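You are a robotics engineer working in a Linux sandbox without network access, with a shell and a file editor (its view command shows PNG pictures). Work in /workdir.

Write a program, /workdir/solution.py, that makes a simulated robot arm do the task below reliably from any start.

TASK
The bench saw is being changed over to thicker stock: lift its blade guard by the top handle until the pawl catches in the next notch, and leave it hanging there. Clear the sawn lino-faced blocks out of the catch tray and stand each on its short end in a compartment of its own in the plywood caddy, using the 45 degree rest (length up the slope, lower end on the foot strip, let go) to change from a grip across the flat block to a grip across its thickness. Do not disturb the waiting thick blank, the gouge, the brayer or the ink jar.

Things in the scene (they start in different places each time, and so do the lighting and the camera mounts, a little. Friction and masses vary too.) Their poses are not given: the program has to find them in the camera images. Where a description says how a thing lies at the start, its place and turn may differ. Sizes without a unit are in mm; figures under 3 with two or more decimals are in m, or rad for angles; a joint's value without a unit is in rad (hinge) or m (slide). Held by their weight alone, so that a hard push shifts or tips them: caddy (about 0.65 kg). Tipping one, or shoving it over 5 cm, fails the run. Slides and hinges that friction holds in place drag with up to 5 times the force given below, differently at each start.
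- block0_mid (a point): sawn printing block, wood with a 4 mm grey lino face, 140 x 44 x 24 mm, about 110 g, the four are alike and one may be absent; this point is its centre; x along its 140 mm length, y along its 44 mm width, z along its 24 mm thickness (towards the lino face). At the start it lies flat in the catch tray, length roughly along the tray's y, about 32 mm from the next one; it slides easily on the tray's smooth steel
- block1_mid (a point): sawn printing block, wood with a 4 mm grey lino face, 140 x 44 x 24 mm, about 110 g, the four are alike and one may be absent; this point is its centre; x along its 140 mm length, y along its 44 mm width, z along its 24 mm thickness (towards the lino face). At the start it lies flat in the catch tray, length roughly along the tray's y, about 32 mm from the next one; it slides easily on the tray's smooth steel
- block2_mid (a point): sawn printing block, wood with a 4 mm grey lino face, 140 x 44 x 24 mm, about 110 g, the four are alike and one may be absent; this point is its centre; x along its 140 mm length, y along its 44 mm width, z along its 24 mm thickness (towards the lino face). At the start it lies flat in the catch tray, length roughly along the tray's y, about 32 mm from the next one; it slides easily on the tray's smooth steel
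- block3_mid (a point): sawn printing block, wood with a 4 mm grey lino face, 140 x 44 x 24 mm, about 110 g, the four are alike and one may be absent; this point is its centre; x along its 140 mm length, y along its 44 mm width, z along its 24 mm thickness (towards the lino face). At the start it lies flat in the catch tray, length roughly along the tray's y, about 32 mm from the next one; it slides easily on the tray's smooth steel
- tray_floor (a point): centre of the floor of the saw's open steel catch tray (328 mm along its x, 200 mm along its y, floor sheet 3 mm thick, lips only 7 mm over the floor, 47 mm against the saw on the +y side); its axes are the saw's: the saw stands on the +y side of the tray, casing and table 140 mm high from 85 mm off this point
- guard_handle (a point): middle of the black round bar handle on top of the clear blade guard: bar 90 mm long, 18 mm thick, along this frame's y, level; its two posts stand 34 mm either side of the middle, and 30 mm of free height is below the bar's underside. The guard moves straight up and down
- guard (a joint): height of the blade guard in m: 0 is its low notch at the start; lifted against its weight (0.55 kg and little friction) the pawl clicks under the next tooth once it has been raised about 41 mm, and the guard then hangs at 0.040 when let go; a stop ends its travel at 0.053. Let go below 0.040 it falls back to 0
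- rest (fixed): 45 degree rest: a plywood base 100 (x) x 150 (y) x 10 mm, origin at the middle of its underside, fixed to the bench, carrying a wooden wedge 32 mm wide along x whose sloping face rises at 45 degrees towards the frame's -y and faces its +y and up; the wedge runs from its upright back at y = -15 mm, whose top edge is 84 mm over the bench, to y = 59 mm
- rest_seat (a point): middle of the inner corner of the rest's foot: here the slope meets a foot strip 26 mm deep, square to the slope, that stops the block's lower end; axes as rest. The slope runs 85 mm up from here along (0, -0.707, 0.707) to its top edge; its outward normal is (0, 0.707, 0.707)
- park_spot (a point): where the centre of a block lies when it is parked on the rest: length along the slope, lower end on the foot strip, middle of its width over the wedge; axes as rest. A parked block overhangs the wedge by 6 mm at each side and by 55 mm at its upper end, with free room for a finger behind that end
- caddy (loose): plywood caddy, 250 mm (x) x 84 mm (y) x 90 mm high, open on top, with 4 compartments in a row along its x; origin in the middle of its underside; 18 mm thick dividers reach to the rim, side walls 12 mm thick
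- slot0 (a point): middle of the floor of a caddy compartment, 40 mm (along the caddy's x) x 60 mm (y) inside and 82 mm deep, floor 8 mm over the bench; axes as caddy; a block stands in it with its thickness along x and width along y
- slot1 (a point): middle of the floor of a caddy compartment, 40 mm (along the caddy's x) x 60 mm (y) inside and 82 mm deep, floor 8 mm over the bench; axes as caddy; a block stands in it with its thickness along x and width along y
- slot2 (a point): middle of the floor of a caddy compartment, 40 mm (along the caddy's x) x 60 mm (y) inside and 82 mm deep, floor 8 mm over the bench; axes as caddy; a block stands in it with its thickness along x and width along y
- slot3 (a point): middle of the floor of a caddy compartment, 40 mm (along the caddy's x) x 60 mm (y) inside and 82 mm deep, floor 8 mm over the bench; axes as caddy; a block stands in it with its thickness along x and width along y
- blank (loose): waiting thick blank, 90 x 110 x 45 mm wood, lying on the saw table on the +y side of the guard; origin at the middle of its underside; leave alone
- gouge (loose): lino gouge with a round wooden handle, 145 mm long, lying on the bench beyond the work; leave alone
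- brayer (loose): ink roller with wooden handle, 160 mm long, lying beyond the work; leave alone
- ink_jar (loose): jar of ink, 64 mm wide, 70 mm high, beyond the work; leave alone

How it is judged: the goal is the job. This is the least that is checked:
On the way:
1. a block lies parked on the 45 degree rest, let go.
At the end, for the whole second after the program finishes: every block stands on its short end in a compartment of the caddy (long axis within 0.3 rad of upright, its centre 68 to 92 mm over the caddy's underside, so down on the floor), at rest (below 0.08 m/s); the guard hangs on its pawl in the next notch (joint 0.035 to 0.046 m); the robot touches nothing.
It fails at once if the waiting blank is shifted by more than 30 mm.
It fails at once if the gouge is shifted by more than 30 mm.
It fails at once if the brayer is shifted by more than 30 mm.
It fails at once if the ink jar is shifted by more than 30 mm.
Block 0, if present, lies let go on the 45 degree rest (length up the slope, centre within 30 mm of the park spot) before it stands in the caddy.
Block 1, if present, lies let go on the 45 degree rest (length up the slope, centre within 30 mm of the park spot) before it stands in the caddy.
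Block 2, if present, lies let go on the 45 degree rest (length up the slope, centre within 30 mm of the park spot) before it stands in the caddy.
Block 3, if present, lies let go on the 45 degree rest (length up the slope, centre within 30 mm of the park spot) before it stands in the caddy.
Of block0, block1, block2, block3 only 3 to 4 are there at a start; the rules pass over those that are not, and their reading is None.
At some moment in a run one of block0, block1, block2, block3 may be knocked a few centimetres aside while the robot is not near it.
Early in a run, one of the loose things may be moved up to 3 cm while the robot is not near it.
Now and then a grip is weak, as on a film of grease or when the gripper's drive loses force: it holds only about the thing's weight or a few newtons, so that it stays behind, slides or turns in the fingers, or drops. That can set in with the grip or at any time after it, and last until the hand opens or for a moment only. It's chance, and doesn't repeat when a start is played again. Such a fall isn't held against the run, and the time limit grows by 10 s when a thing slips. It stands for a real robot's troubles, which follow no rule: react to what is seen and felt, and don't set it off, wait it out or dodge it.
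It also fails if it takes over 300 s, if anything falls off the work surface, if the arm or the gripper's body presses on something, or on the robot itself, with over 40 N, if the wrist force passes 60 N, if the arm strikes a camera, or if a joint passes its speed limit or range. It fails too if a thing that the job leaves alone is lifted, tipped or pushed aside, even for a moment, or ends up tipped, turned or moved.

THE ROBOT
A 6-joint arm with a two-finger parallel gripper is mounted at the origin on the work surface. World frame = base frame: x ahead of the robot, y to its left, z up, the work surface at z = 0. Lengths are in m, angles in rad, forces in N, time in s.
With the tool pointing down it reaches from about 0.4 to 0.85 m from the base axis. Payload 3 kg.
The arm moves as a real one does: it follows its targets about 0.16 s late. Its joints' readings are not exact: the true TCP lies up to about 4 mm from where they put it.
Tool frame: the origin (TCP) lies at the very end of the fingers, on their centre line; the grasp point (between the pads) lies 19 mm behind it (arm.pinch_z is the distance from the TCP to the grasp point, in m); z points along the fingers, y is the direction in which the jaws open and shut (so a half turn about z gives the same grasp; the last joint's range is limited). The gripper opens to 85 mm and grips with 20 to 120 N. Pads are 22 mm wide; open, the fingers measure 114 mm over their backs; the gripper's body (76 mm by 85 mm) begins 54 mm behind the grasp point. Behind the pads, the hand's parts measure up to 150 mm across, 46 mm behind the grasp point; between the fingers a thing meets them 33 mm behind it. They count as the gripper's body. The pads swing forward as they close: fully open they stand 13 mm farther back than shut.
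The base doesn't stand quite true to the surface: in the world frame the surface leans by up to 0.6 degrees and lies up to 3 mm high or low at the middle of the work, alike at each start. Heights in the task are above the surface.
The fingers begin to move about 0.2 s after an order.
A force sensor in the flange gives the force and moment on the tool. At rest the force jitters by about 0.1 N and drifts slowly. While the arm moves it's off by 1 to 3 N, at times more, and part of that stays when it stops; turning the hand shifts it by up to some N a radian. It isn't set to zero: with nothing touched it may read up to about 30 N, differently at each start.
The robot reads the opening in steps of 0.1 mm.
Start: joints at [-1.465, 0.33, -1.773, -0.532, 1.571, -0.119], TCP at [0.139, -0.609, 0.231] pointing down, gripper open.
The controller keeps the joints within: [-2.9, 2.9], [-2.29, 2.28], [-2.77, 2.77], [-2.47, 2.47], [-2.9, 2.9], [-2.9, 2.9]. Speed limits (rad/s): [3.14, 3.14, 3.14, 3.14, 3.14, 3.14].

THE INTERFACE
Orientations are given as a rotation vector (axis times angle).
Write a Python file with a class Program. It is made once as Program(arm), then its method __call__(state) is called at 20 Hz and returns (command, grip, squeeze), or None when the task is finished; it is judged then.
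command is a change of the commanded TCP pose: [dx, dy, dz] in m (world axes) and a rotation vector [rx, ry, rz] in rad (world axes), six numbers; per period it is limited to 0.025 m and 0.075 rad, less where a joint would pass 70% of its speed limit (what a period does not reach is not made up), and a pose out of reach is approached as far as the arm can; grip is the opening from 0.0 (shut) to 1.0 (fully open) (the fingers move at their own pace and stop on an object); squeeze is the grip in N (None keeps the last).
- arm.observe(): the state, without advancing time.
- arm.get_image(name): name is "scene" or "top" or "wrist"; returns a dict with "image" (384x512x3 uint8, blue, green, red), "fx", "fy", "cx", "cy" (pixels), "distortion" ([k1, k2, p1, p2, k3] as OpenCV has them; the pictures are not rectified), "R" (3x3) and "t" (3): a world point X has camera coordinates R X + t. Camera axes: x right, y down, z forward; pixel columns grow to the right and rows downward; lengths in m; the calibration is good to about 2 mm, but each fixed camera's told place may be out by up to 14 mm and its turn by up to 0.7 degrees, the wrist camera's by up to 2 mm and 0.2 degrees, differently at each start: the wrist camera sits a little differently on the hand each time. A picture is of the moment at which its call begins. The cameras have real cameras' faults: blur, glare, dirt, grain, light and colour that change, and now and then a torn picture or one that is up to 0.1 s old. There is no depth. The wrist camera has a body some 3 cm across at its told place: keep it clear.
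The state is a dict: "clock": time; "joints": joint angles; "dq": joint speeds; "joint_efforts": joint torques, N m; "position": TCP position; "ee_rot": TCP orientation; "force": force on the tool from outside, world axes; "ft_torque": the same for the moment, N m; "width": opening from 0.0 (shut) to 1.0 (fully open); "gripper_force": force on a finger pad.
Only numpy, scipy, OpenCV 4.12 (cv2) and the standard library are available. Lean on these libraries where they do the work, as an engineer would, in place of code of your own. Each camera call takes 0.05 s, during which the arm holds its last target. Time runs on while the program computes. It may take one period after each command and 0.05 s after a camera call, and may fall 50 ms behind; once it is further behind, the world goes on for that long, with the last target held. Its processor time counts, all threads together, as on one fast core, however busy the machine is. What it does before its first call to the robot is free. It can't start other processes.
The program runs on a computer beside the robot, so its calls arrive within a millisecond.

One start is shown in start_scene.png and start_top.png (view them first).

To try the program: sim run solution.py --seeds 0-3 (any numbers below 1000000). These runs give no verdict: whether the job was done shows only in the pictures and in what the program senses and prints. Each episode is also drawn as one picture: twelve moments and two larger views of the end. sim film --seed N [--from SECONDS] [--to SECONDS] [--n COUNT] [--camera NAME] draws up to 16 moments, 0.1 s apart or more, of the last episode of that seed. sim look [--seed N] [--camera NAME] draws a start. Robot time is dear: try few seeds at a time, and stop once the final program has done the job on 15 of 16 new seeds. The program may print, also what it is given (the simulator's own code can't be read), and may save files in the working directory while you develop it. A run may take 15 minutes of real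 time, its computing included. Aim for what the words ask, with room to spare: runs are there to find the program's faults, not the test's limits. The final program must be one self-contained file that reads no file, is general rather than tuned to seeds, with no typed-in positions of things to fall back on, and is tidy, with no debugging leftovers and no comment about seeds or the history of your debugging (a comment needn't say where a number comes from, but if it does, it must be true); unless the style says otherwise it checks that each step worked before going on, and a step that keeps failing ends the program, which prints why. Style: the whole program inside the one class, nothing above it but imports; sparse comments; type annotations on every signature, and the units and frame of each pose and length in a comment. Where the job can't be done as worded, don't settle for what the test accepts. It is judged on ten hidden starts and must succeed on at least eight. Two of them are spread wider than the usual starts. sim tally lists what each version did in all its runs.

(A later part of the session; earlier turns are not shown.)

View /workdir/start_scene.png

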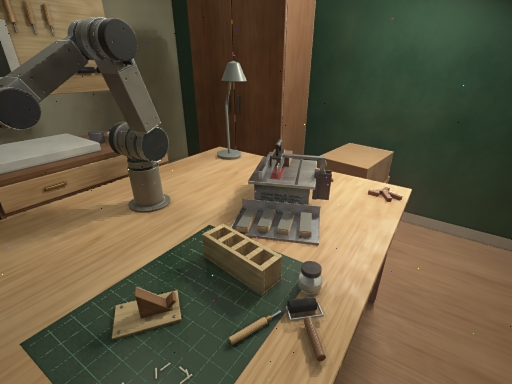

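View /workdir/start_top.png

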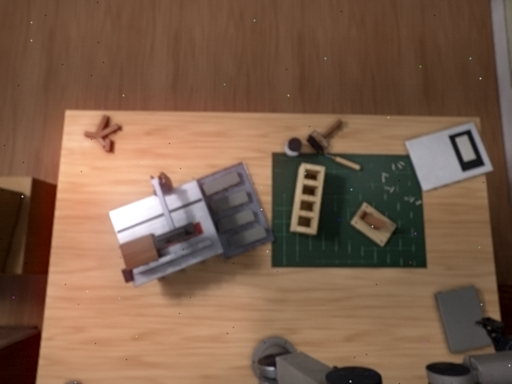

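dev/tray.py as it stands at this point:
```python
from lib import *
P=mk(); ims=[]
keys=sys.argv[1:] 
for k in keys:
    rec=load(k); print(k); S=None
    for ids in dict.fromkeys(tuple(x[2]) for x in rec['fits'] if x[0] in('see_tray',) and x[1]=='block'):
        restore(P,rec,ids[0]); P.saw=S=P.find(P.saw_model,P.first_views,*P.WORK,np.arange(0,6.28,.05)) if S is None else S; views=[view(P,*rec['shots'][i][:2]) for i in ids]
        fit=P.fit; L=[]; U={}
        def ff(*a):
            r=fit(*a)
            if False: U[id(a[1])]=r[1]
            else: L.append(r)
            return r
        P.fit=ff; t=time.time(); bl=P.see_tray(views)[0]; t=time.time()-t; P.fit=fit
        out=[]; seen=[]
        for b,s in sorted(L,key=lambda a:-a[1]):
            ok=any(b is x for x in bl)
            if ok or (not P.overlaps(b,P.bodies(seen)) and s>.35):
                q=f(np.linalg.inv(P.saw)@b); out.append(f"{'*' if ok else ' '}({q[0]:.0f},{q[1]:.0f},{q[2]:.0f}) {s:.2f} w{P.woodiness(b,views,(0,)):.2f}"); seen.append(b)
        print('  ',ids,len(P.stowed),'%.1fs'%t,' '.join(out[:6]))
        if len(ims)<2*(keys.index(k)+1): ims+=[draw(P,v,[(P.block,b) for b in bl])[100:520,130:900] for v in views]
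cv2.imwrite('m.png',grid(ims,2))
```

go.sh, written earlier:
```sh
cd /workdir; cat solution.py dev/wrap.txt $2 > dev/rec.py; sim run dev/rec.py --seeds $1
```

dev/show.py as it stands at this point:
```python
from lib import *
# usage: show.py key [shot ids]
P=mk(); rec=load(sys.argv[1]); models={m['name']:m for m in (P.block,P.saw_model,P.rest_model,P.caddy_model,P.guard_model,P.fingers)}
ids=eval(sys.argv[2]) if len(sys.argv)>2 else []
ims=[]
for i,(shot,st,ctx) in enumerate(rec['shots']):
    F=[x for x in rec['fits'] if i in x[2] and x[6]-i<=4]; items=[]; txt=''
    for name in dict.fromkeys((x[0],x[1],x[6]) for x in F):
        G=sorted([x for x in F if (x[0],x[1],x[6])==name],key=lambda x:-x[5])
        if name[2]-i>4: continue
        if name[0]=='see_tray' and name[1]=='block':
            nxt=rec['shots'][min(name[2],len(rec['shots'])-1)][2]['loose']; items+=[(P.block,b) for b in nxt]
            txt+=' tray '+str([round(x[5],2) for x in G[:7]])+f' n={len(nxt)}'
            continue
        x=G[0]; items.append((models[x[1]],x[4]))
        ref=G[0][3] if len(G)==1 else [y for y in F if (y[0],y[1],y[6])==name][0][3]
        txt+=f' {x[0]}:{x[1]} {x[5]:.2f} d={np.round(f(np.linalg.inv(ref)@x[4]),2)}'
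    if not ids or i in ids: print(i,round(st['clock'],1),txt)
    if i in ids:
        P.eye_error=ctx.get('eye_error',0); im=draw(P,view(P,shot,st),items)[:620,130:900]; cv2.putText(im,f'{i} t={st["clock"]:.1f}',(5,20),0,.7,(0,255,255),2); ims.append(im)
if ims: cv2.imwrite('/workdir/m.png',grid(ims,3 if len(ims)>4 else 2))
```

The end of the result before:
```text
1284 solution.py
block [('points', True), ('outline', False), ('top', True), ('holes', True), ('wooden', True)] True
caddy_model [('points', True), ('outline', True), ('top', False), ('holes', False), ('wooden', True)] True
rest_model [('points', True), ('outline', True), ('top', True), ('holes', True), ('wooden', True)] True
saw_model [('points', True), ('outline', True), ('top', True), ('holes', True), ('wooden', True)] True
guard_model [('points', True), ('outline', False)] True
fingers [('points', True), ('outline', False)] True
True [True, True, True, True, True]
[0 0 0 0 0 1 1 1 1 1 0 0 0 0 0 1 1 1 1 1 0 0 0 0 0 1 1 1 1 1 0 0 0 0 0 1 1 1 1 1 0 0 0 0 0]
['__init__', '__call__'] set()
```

```bash
cd /workdir && cat > dev/paths.txt <<'E'

Rec = Program
class StopAll(Exception): pass
class Program(Rec):
    def hoist(s, h, v):
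        if not hasattr(s, 'g'): s.g = 1; yield from Rec.hoist(s, h - 0.01, v); s.opening = 0.03; yield from s.pause(10); s.opening = 0.0185
        yield from Rec.hoist(s, h, v)
    def stow(s, b):
        keep = s.grips
        if not s.stowed: s.grips = [g for g in keep if not g[4] or g[0] > 1]
        try: yield from Rec.stow(s, b)
        finally: s.grips = keep
        if len(s.stowed) == 2: raise StopAll
    def see_caddy(s, views, within=0.04):
        Rec.see_caddy(s, views, within)
        if len(s.stowed) == 1 and s.held is not None and not hasattr(s, 'off'): s.off = 1; s.caddy = s.caddy @ s.pose((0, 0.014, 0))
    def run(s):
        try: yield from Rec.run(s)
        except StopAll: pass
E
bash dev/go.sh 19,20 dev/paths.txt
```

```text
seed 19: ran (132.73 s, 5.13 s of it while the program computed)
  peaks (forces smoothed over 0.04 s; joint_speed as a share of its limit): {'wrist_N': 19.44, 'joint_speed': 0.42}
  printed:
      17.3 s  the guard did not stay up
      26.3 s  guard hangs in the next notch
      48.1 s  block let go on the rest, -3.9 mm from the expected height
      67.3 s  block stands in compartment 3, let go -2.9 mm from the expected height
      71.0 s  shifting a hemmed-in block by 22 mm
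      82.4 s  shifting a hemmed-in block by 22 mm
     107.1 s  block let go on the rest, -4.0 mm from the expected height
     120.5 s  the block was stopped 80 mm short in compartment 0
     131.3 s  block stands in compartment 0, let go -2.4 mm from the expected height
    rec 00377799
seed 20: ran (109.63 s, 3.83 s of it while the program computed)
  peaks (forces smoothed over 0.04 s; joint_speed as a share of its limit): {'wrist_N': 22.58, 'joint_speed': 0.5}
  printed:
      17.1 s  the guard did not stay up
      26.0 s  guard hangs in the next notch
      46.7 s  block let go on the rest, -4.7 mm from the expected height
      65.6 s  block stands in compartment 3, let go +0.4 mm from the expected height
      83.4 s  block let go on the rest, -5.4 mm from the expected height
      97.3 s  the block was stopped 80 mm short in compartment 2
     108.1 s  block stands in compartment 2, let go -1.9 mm from the expected height
    rec 008c0ef3
seed 19 drawn, picture: /workdir/pics/film_107_19.png
seed 20 drawn, picture: /workdir/pics/film_107_20.png
2 run
```

```bash
cd /workdir && md5sum solution.py && sim run solution.py --seeds 100-103 | tee dev/final_a.txt
cat > dev/ends.py <<'E'
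import sys,glob,cv2,numpy as np,os
ims=[]
for s in sys.argv[1:]:
    fn=max(glob.glob(f'/workdir/pics/film_*_{s}.png'),key=os.path.getmtime); im=cv2.imread(fn)
    row=np.hstack([im[675:1125],cv2.resize(im[450:675,900:1200],(600,450),interpolation=cv2.INTER_CUBIC)]); cv2.putText(row,f'seed {s}',(200,30),0,1,(0,0,255),2); ims.append(row)
cv2.imwrite('/workdir/m.png',np.vstack(ims))
E
python3 dev/ends.py 100 101 102 103
```

View /workdir/m.png

```text
a5cfb9cdbfc81ad94bb7e0857118a3a8  solution.py
seed 100: ran (192.71 s, 7.41 s of it while the program computed)
  peaks (forces smoothed over 0.04 s; joint_speed as a share of its limit): {'wrist_N': 28.46, 'joint_speed': 0.43}
  printed:
      18.0 s  guard hangs in the next notch
      33.7 s  the grip is too weak to carry the block
      52.5 s  block let go on the rest, -4.0 mm from the expected height
      71.7 s  block stands in compartment 3, let go -0.7 mm from the expected height
      89.2 s  block let go on the rest, -2.0 mm from the expected height
     108.7 s  block stands in compartment 2, let go -0.9 mm from the expected height
     125.5 s  block let go on the rest, -3.3 mm from the expected height
     144.7 s  block stands in compartment 1, let go -1.5 mm from the expected height
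     162.4 s  block let go on the rest, -4.0 mm from the expected height
     181.6 s  the block is not seen standing in its compartment
     190.9 s  done: guard raised, 4 blocks in the caddy
seed 101: ran (140.27 s, 5.87 s of it while the program computed)
  peaks (forces smoothed over 0.04 s; joint_speed as a share of its limit): {'wrist_N': 22.39, 'joint_speed': 0.38}
  printed:
      17.8 s  guard hangs in the next notch
      38.1 s  block let go on the rest, -4.3 mm from the expected height
      57.9 s  block stands in compartment 3, let go -1.7 mm from the expected height
      75.4 s  block let go on the rest, -3.1 mm from the expected height
      95.3 s  block stands in compartment 2, let go -1.7 mm from the expected height
     112.5 s  block let go on the rest, -3.6 mm from the expected height
     132.1 s  block stands in compartment 1, let go -2.8 mm from the expected height
     138.4 s  done: guard raised, 3 blocks in the caddy
seed 102: ran (213.12 s, 9.57 s of it while the program computed)
  peaks (forces smoothed over 0.04 s; joint_speed as a share of its limit): {'wrist_N': 22.95, 'joint_speed': 0.42}
  printed:
      17.8 s  guard hangs in the next notch
      29.2 s  unexpected contact at the block
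      48.7 s  block let go on the rest, -3.6 mm from the expected height
      68.4 s  block stands in compartment 3, let go -2.4 mm from the expected height
      86.2 s  block let go on the rest, -7.1 mm from the expected height
     105.9 s  block stands in compartment 2, let go -1.7 mm from the expected height
     109.4 s  shifting a hemmed-in block by 22 mm
     121.6 s  shifting a hemmed-in block by 22 mm
     147.5 s  block let go on the rest, -4.0 mm from the expected height
     167.5 s  block stands in compartment 1, let go -2.8 mm from the expected height
     185.1 s  block let go on the rest, -4.3 mm from the expected height
     204.6 s  block stands in compartment 0, let go -3.4 mm from the expected height
     211.1 s  done: guard raised, 4 blocks in the caddy
seed 103: ran (146.47 s, 6.83 s of it while the program computed)
  peaks (forces smoothed over 0.04 s; joint_speed as a share of its limit): {'wrist_N': 13.48, 'joint_speed': 0.41}
  printed:
      18.0 s  guard hangs in the next notch
      26.7 s  the block is not where it was (score 0.18)
      44.7 s  block let go on the rest, -4.6 mm from the expected height
      64.2 s  block stands in compartment 3, let go -1.4 mm from the expected height
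      81.5 s  block let go on the rest, -5.8 mm from the expected height
     101.2 s  block stands in compartment 2, let go -1.4 mm from the expected height
     118.3 s  block let go on the rest, -3.5 mm from the expected height
     138.1 s  block stands in compartment 1, let go -2.7 mm from the expected height
     144.6 s  done: guard raised, 3 blocks in the caddy
seed 100 drawn, picture: /workdir/pics/film_111_100.png
seed 101 drawn, picture: /workdir/pics/film_111_101.png
seed 102 drawn, picture: /workdir/pics/film_111_102.png
seed 103 drawn, picture: /workdir/pics/film_111_103.png
4 run
```

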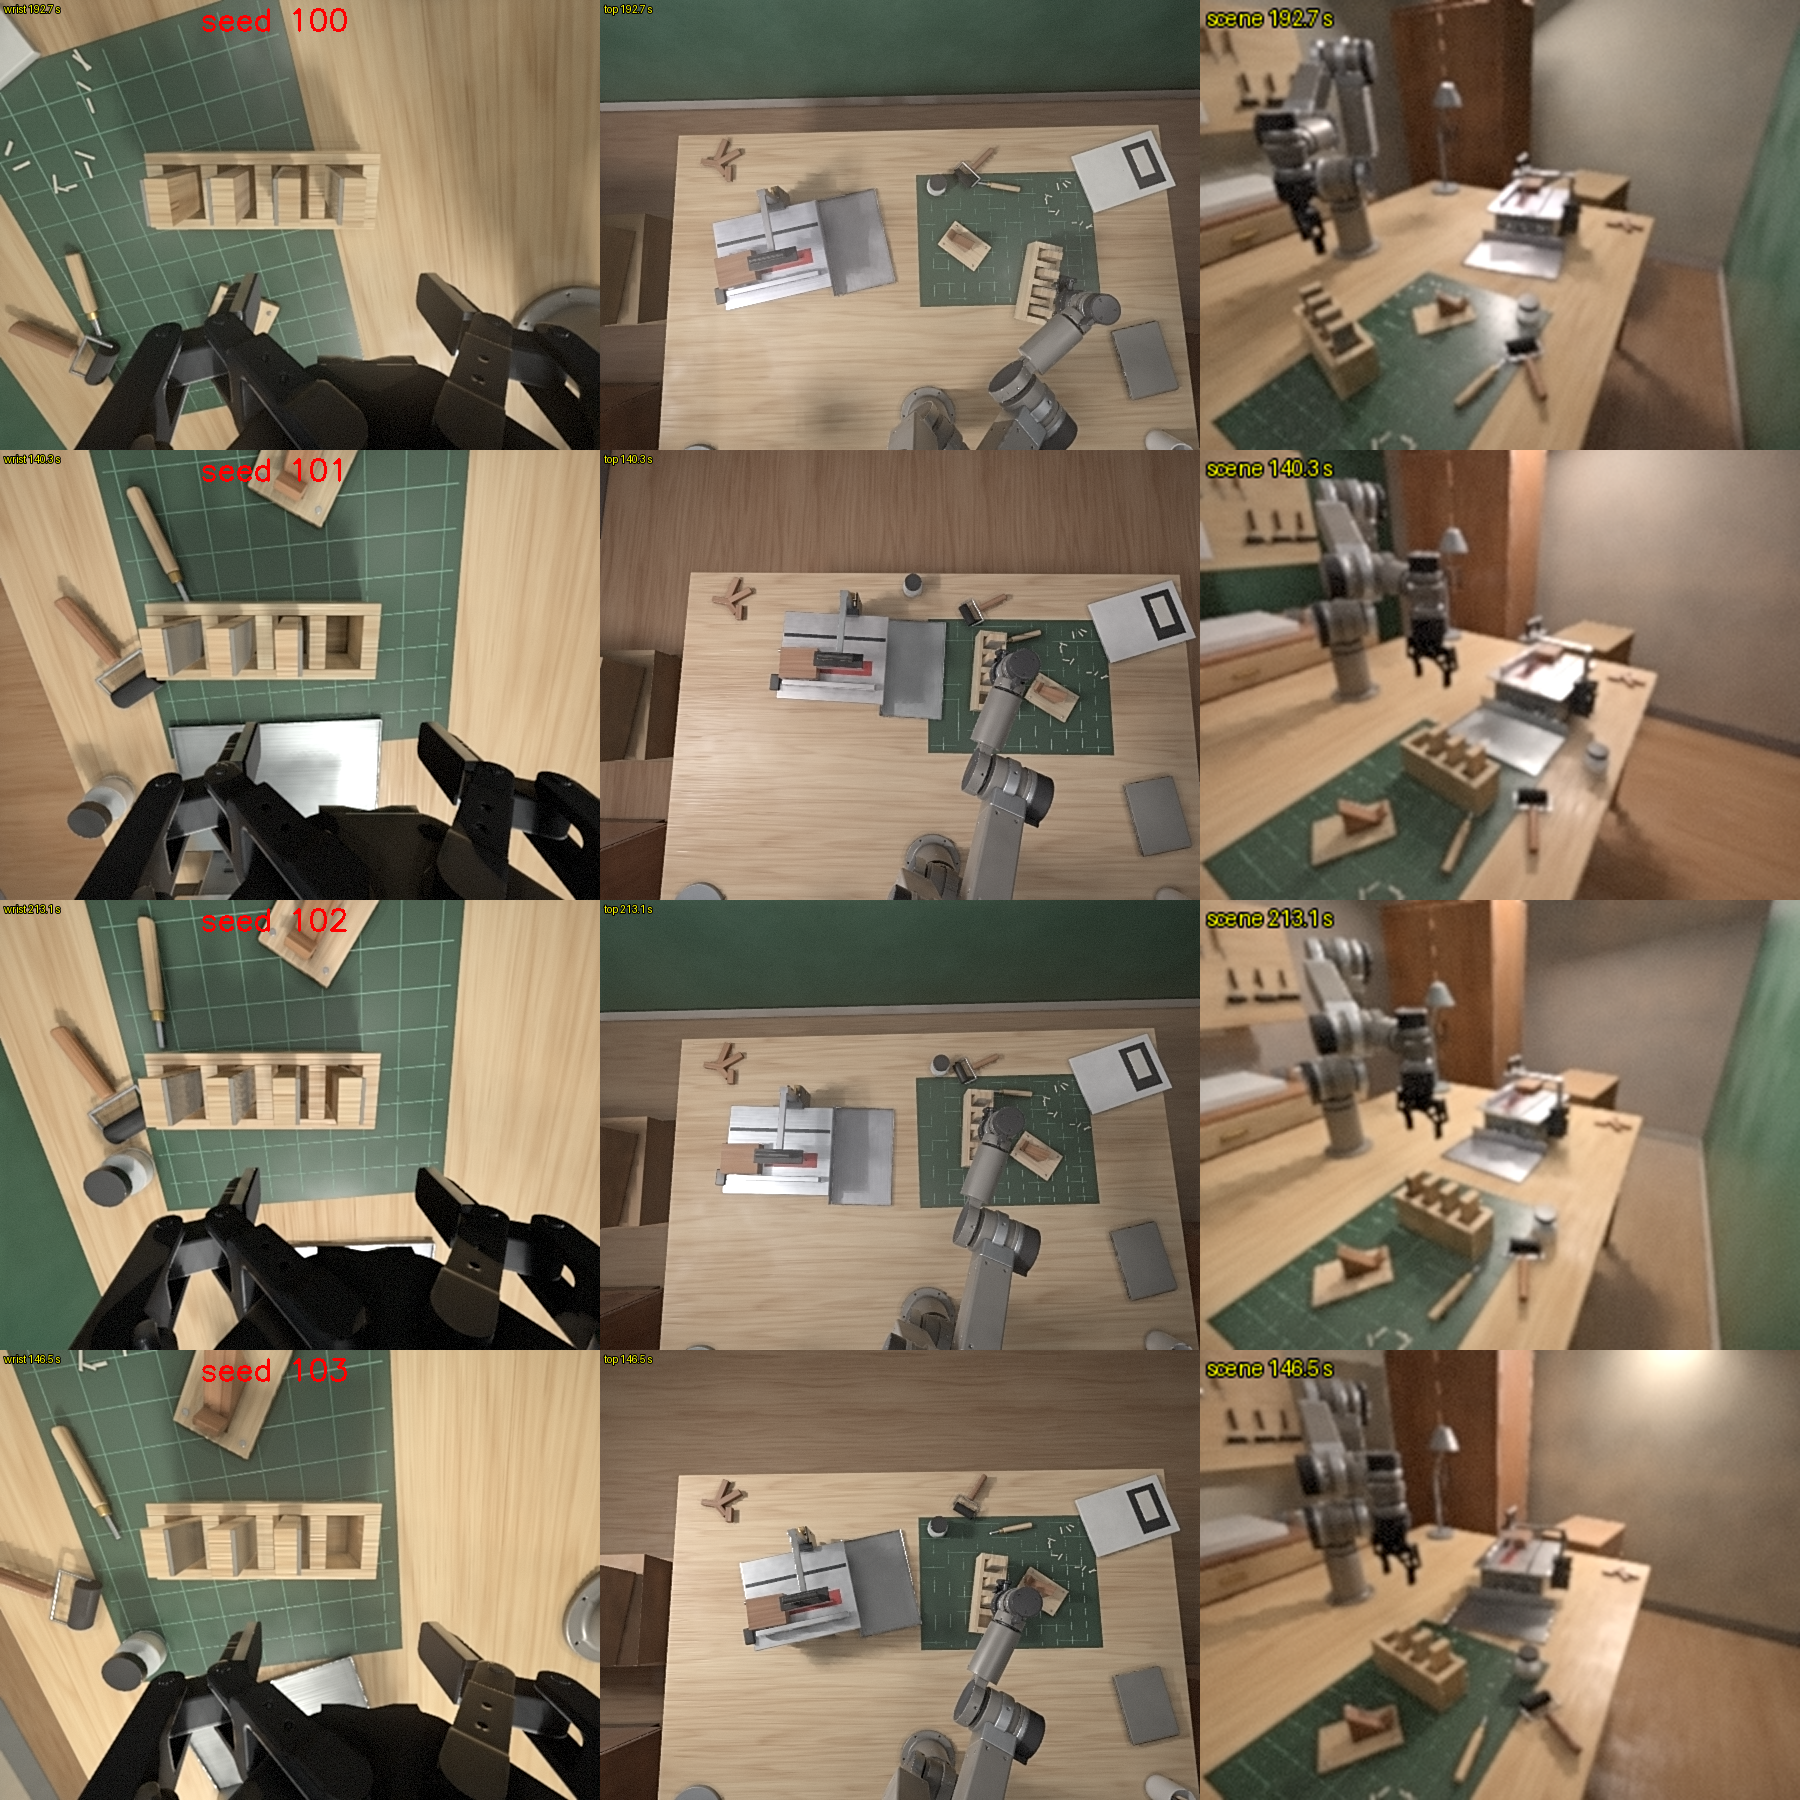

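```bash
cd /workdir && sim film --seed 102 --from 22.5 --to 29.5 --n 8 --camera wrist; sim film --seed 103 --from 22.5 --to 29.5 --n 8 --camera wrist; python3 -c "
import cv2,glob,os,numpy as np
cv2.imwrite('m.png',np.vstack([cv2.imread(max(glob.glob(f'pics/part_*_{s}.png'),key=os.path.getmtime)) for s in (102,103)]))"
```

View /workdir/m.png

```text
picture: /workdir/pics/part_6_102.png
picture: /workdir/pics/part_7_103.png
```

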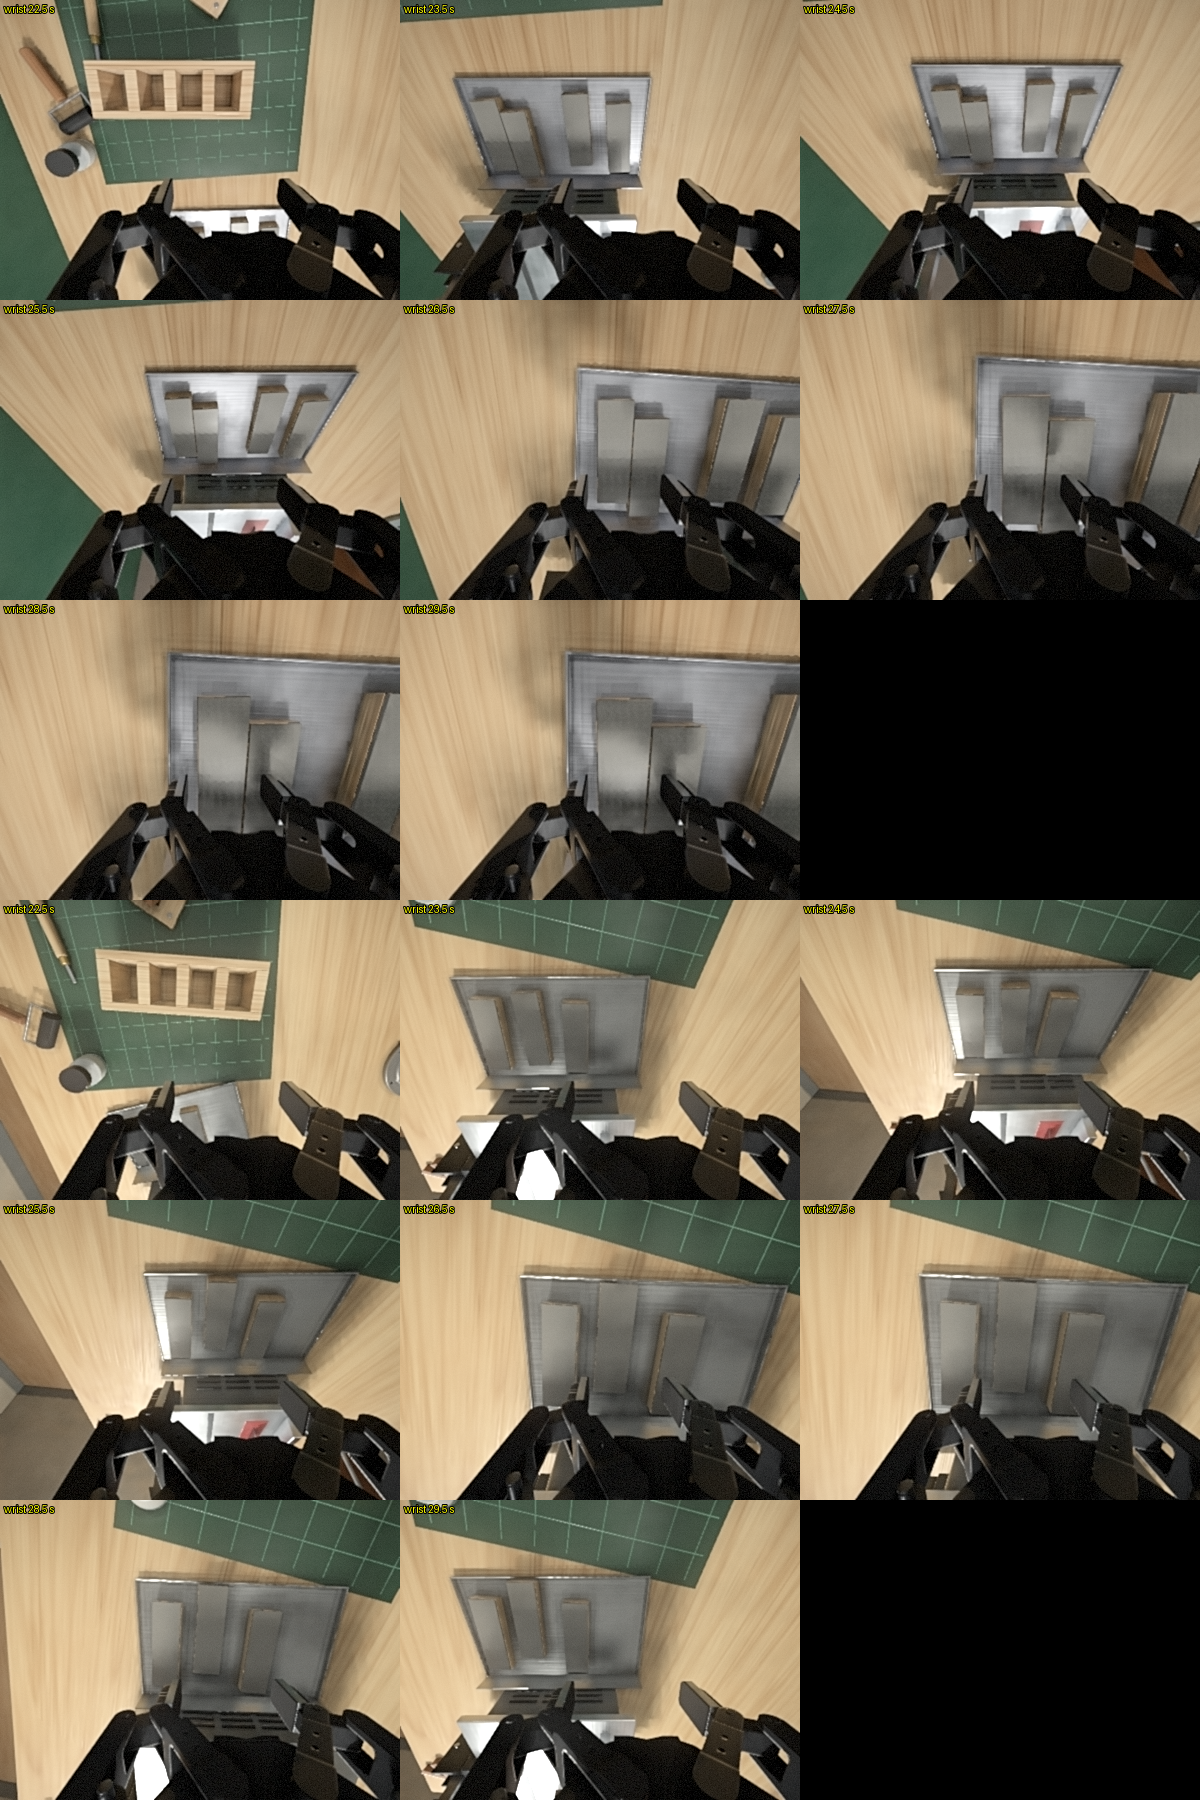

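```bash
cd /workdir && cat > dev/look.txt <<'E'

Rec = Program
class Program(Rec):
    def clear_tray(s):
        for i in range(3):
            yield from s.check_tray(); print(len(s.loose))
E
K=$(bash dev/go.sh 102 dev/look.txt | tee /dev/stderr | awk '/rec /{print $2}'); python3 dev/tray.py $K
```

View /workdir/m.png

```text
0081a903
   (9, 10) 0 0.5s *(-40,-7,13) 0.49 w0.30  (-113,8,13) 0.48 w0.19 *(111,4,13) 0.45 w0.41 *(66,21,15) 0.42 w0.29  (-79,-4,25) 0.36 w0.05
   (11, 12) 0 0.6s *(-40,-6,12) 0.52 w0.32  (-113,7,14) 0.47 w0.18 *(111,4,13) 0.46 w0.40 *(67,20,15) 0.43 w0.22
   (13, 14) 0 0.7s *(-40,-6,13) 0.49 w0.29  (-113,8,14) 0.47 w0.19 *(111,4,14) 0.45 w0.40  (67,19,15) 0.42 w0.16  (-79,-4,25) 0.36 w0.07
seed 102: ran (33.43 s, 2.88 s of it while the program computed)
  peaks (forces smoothed over 0.04 s; joint_speed as a share of its limit): {'wrist_N': 25.32, 'joint_speed': 0.42}
  printed:
      18.0 s  guard hangs in the next notch
    3
    3
    2
      31.6 s  done: guard raised, 0 blocks in the caddy
    rec 0081a903
seed 102 drawn, picture: /workdir/pics/film_112_102.png
1 run
```

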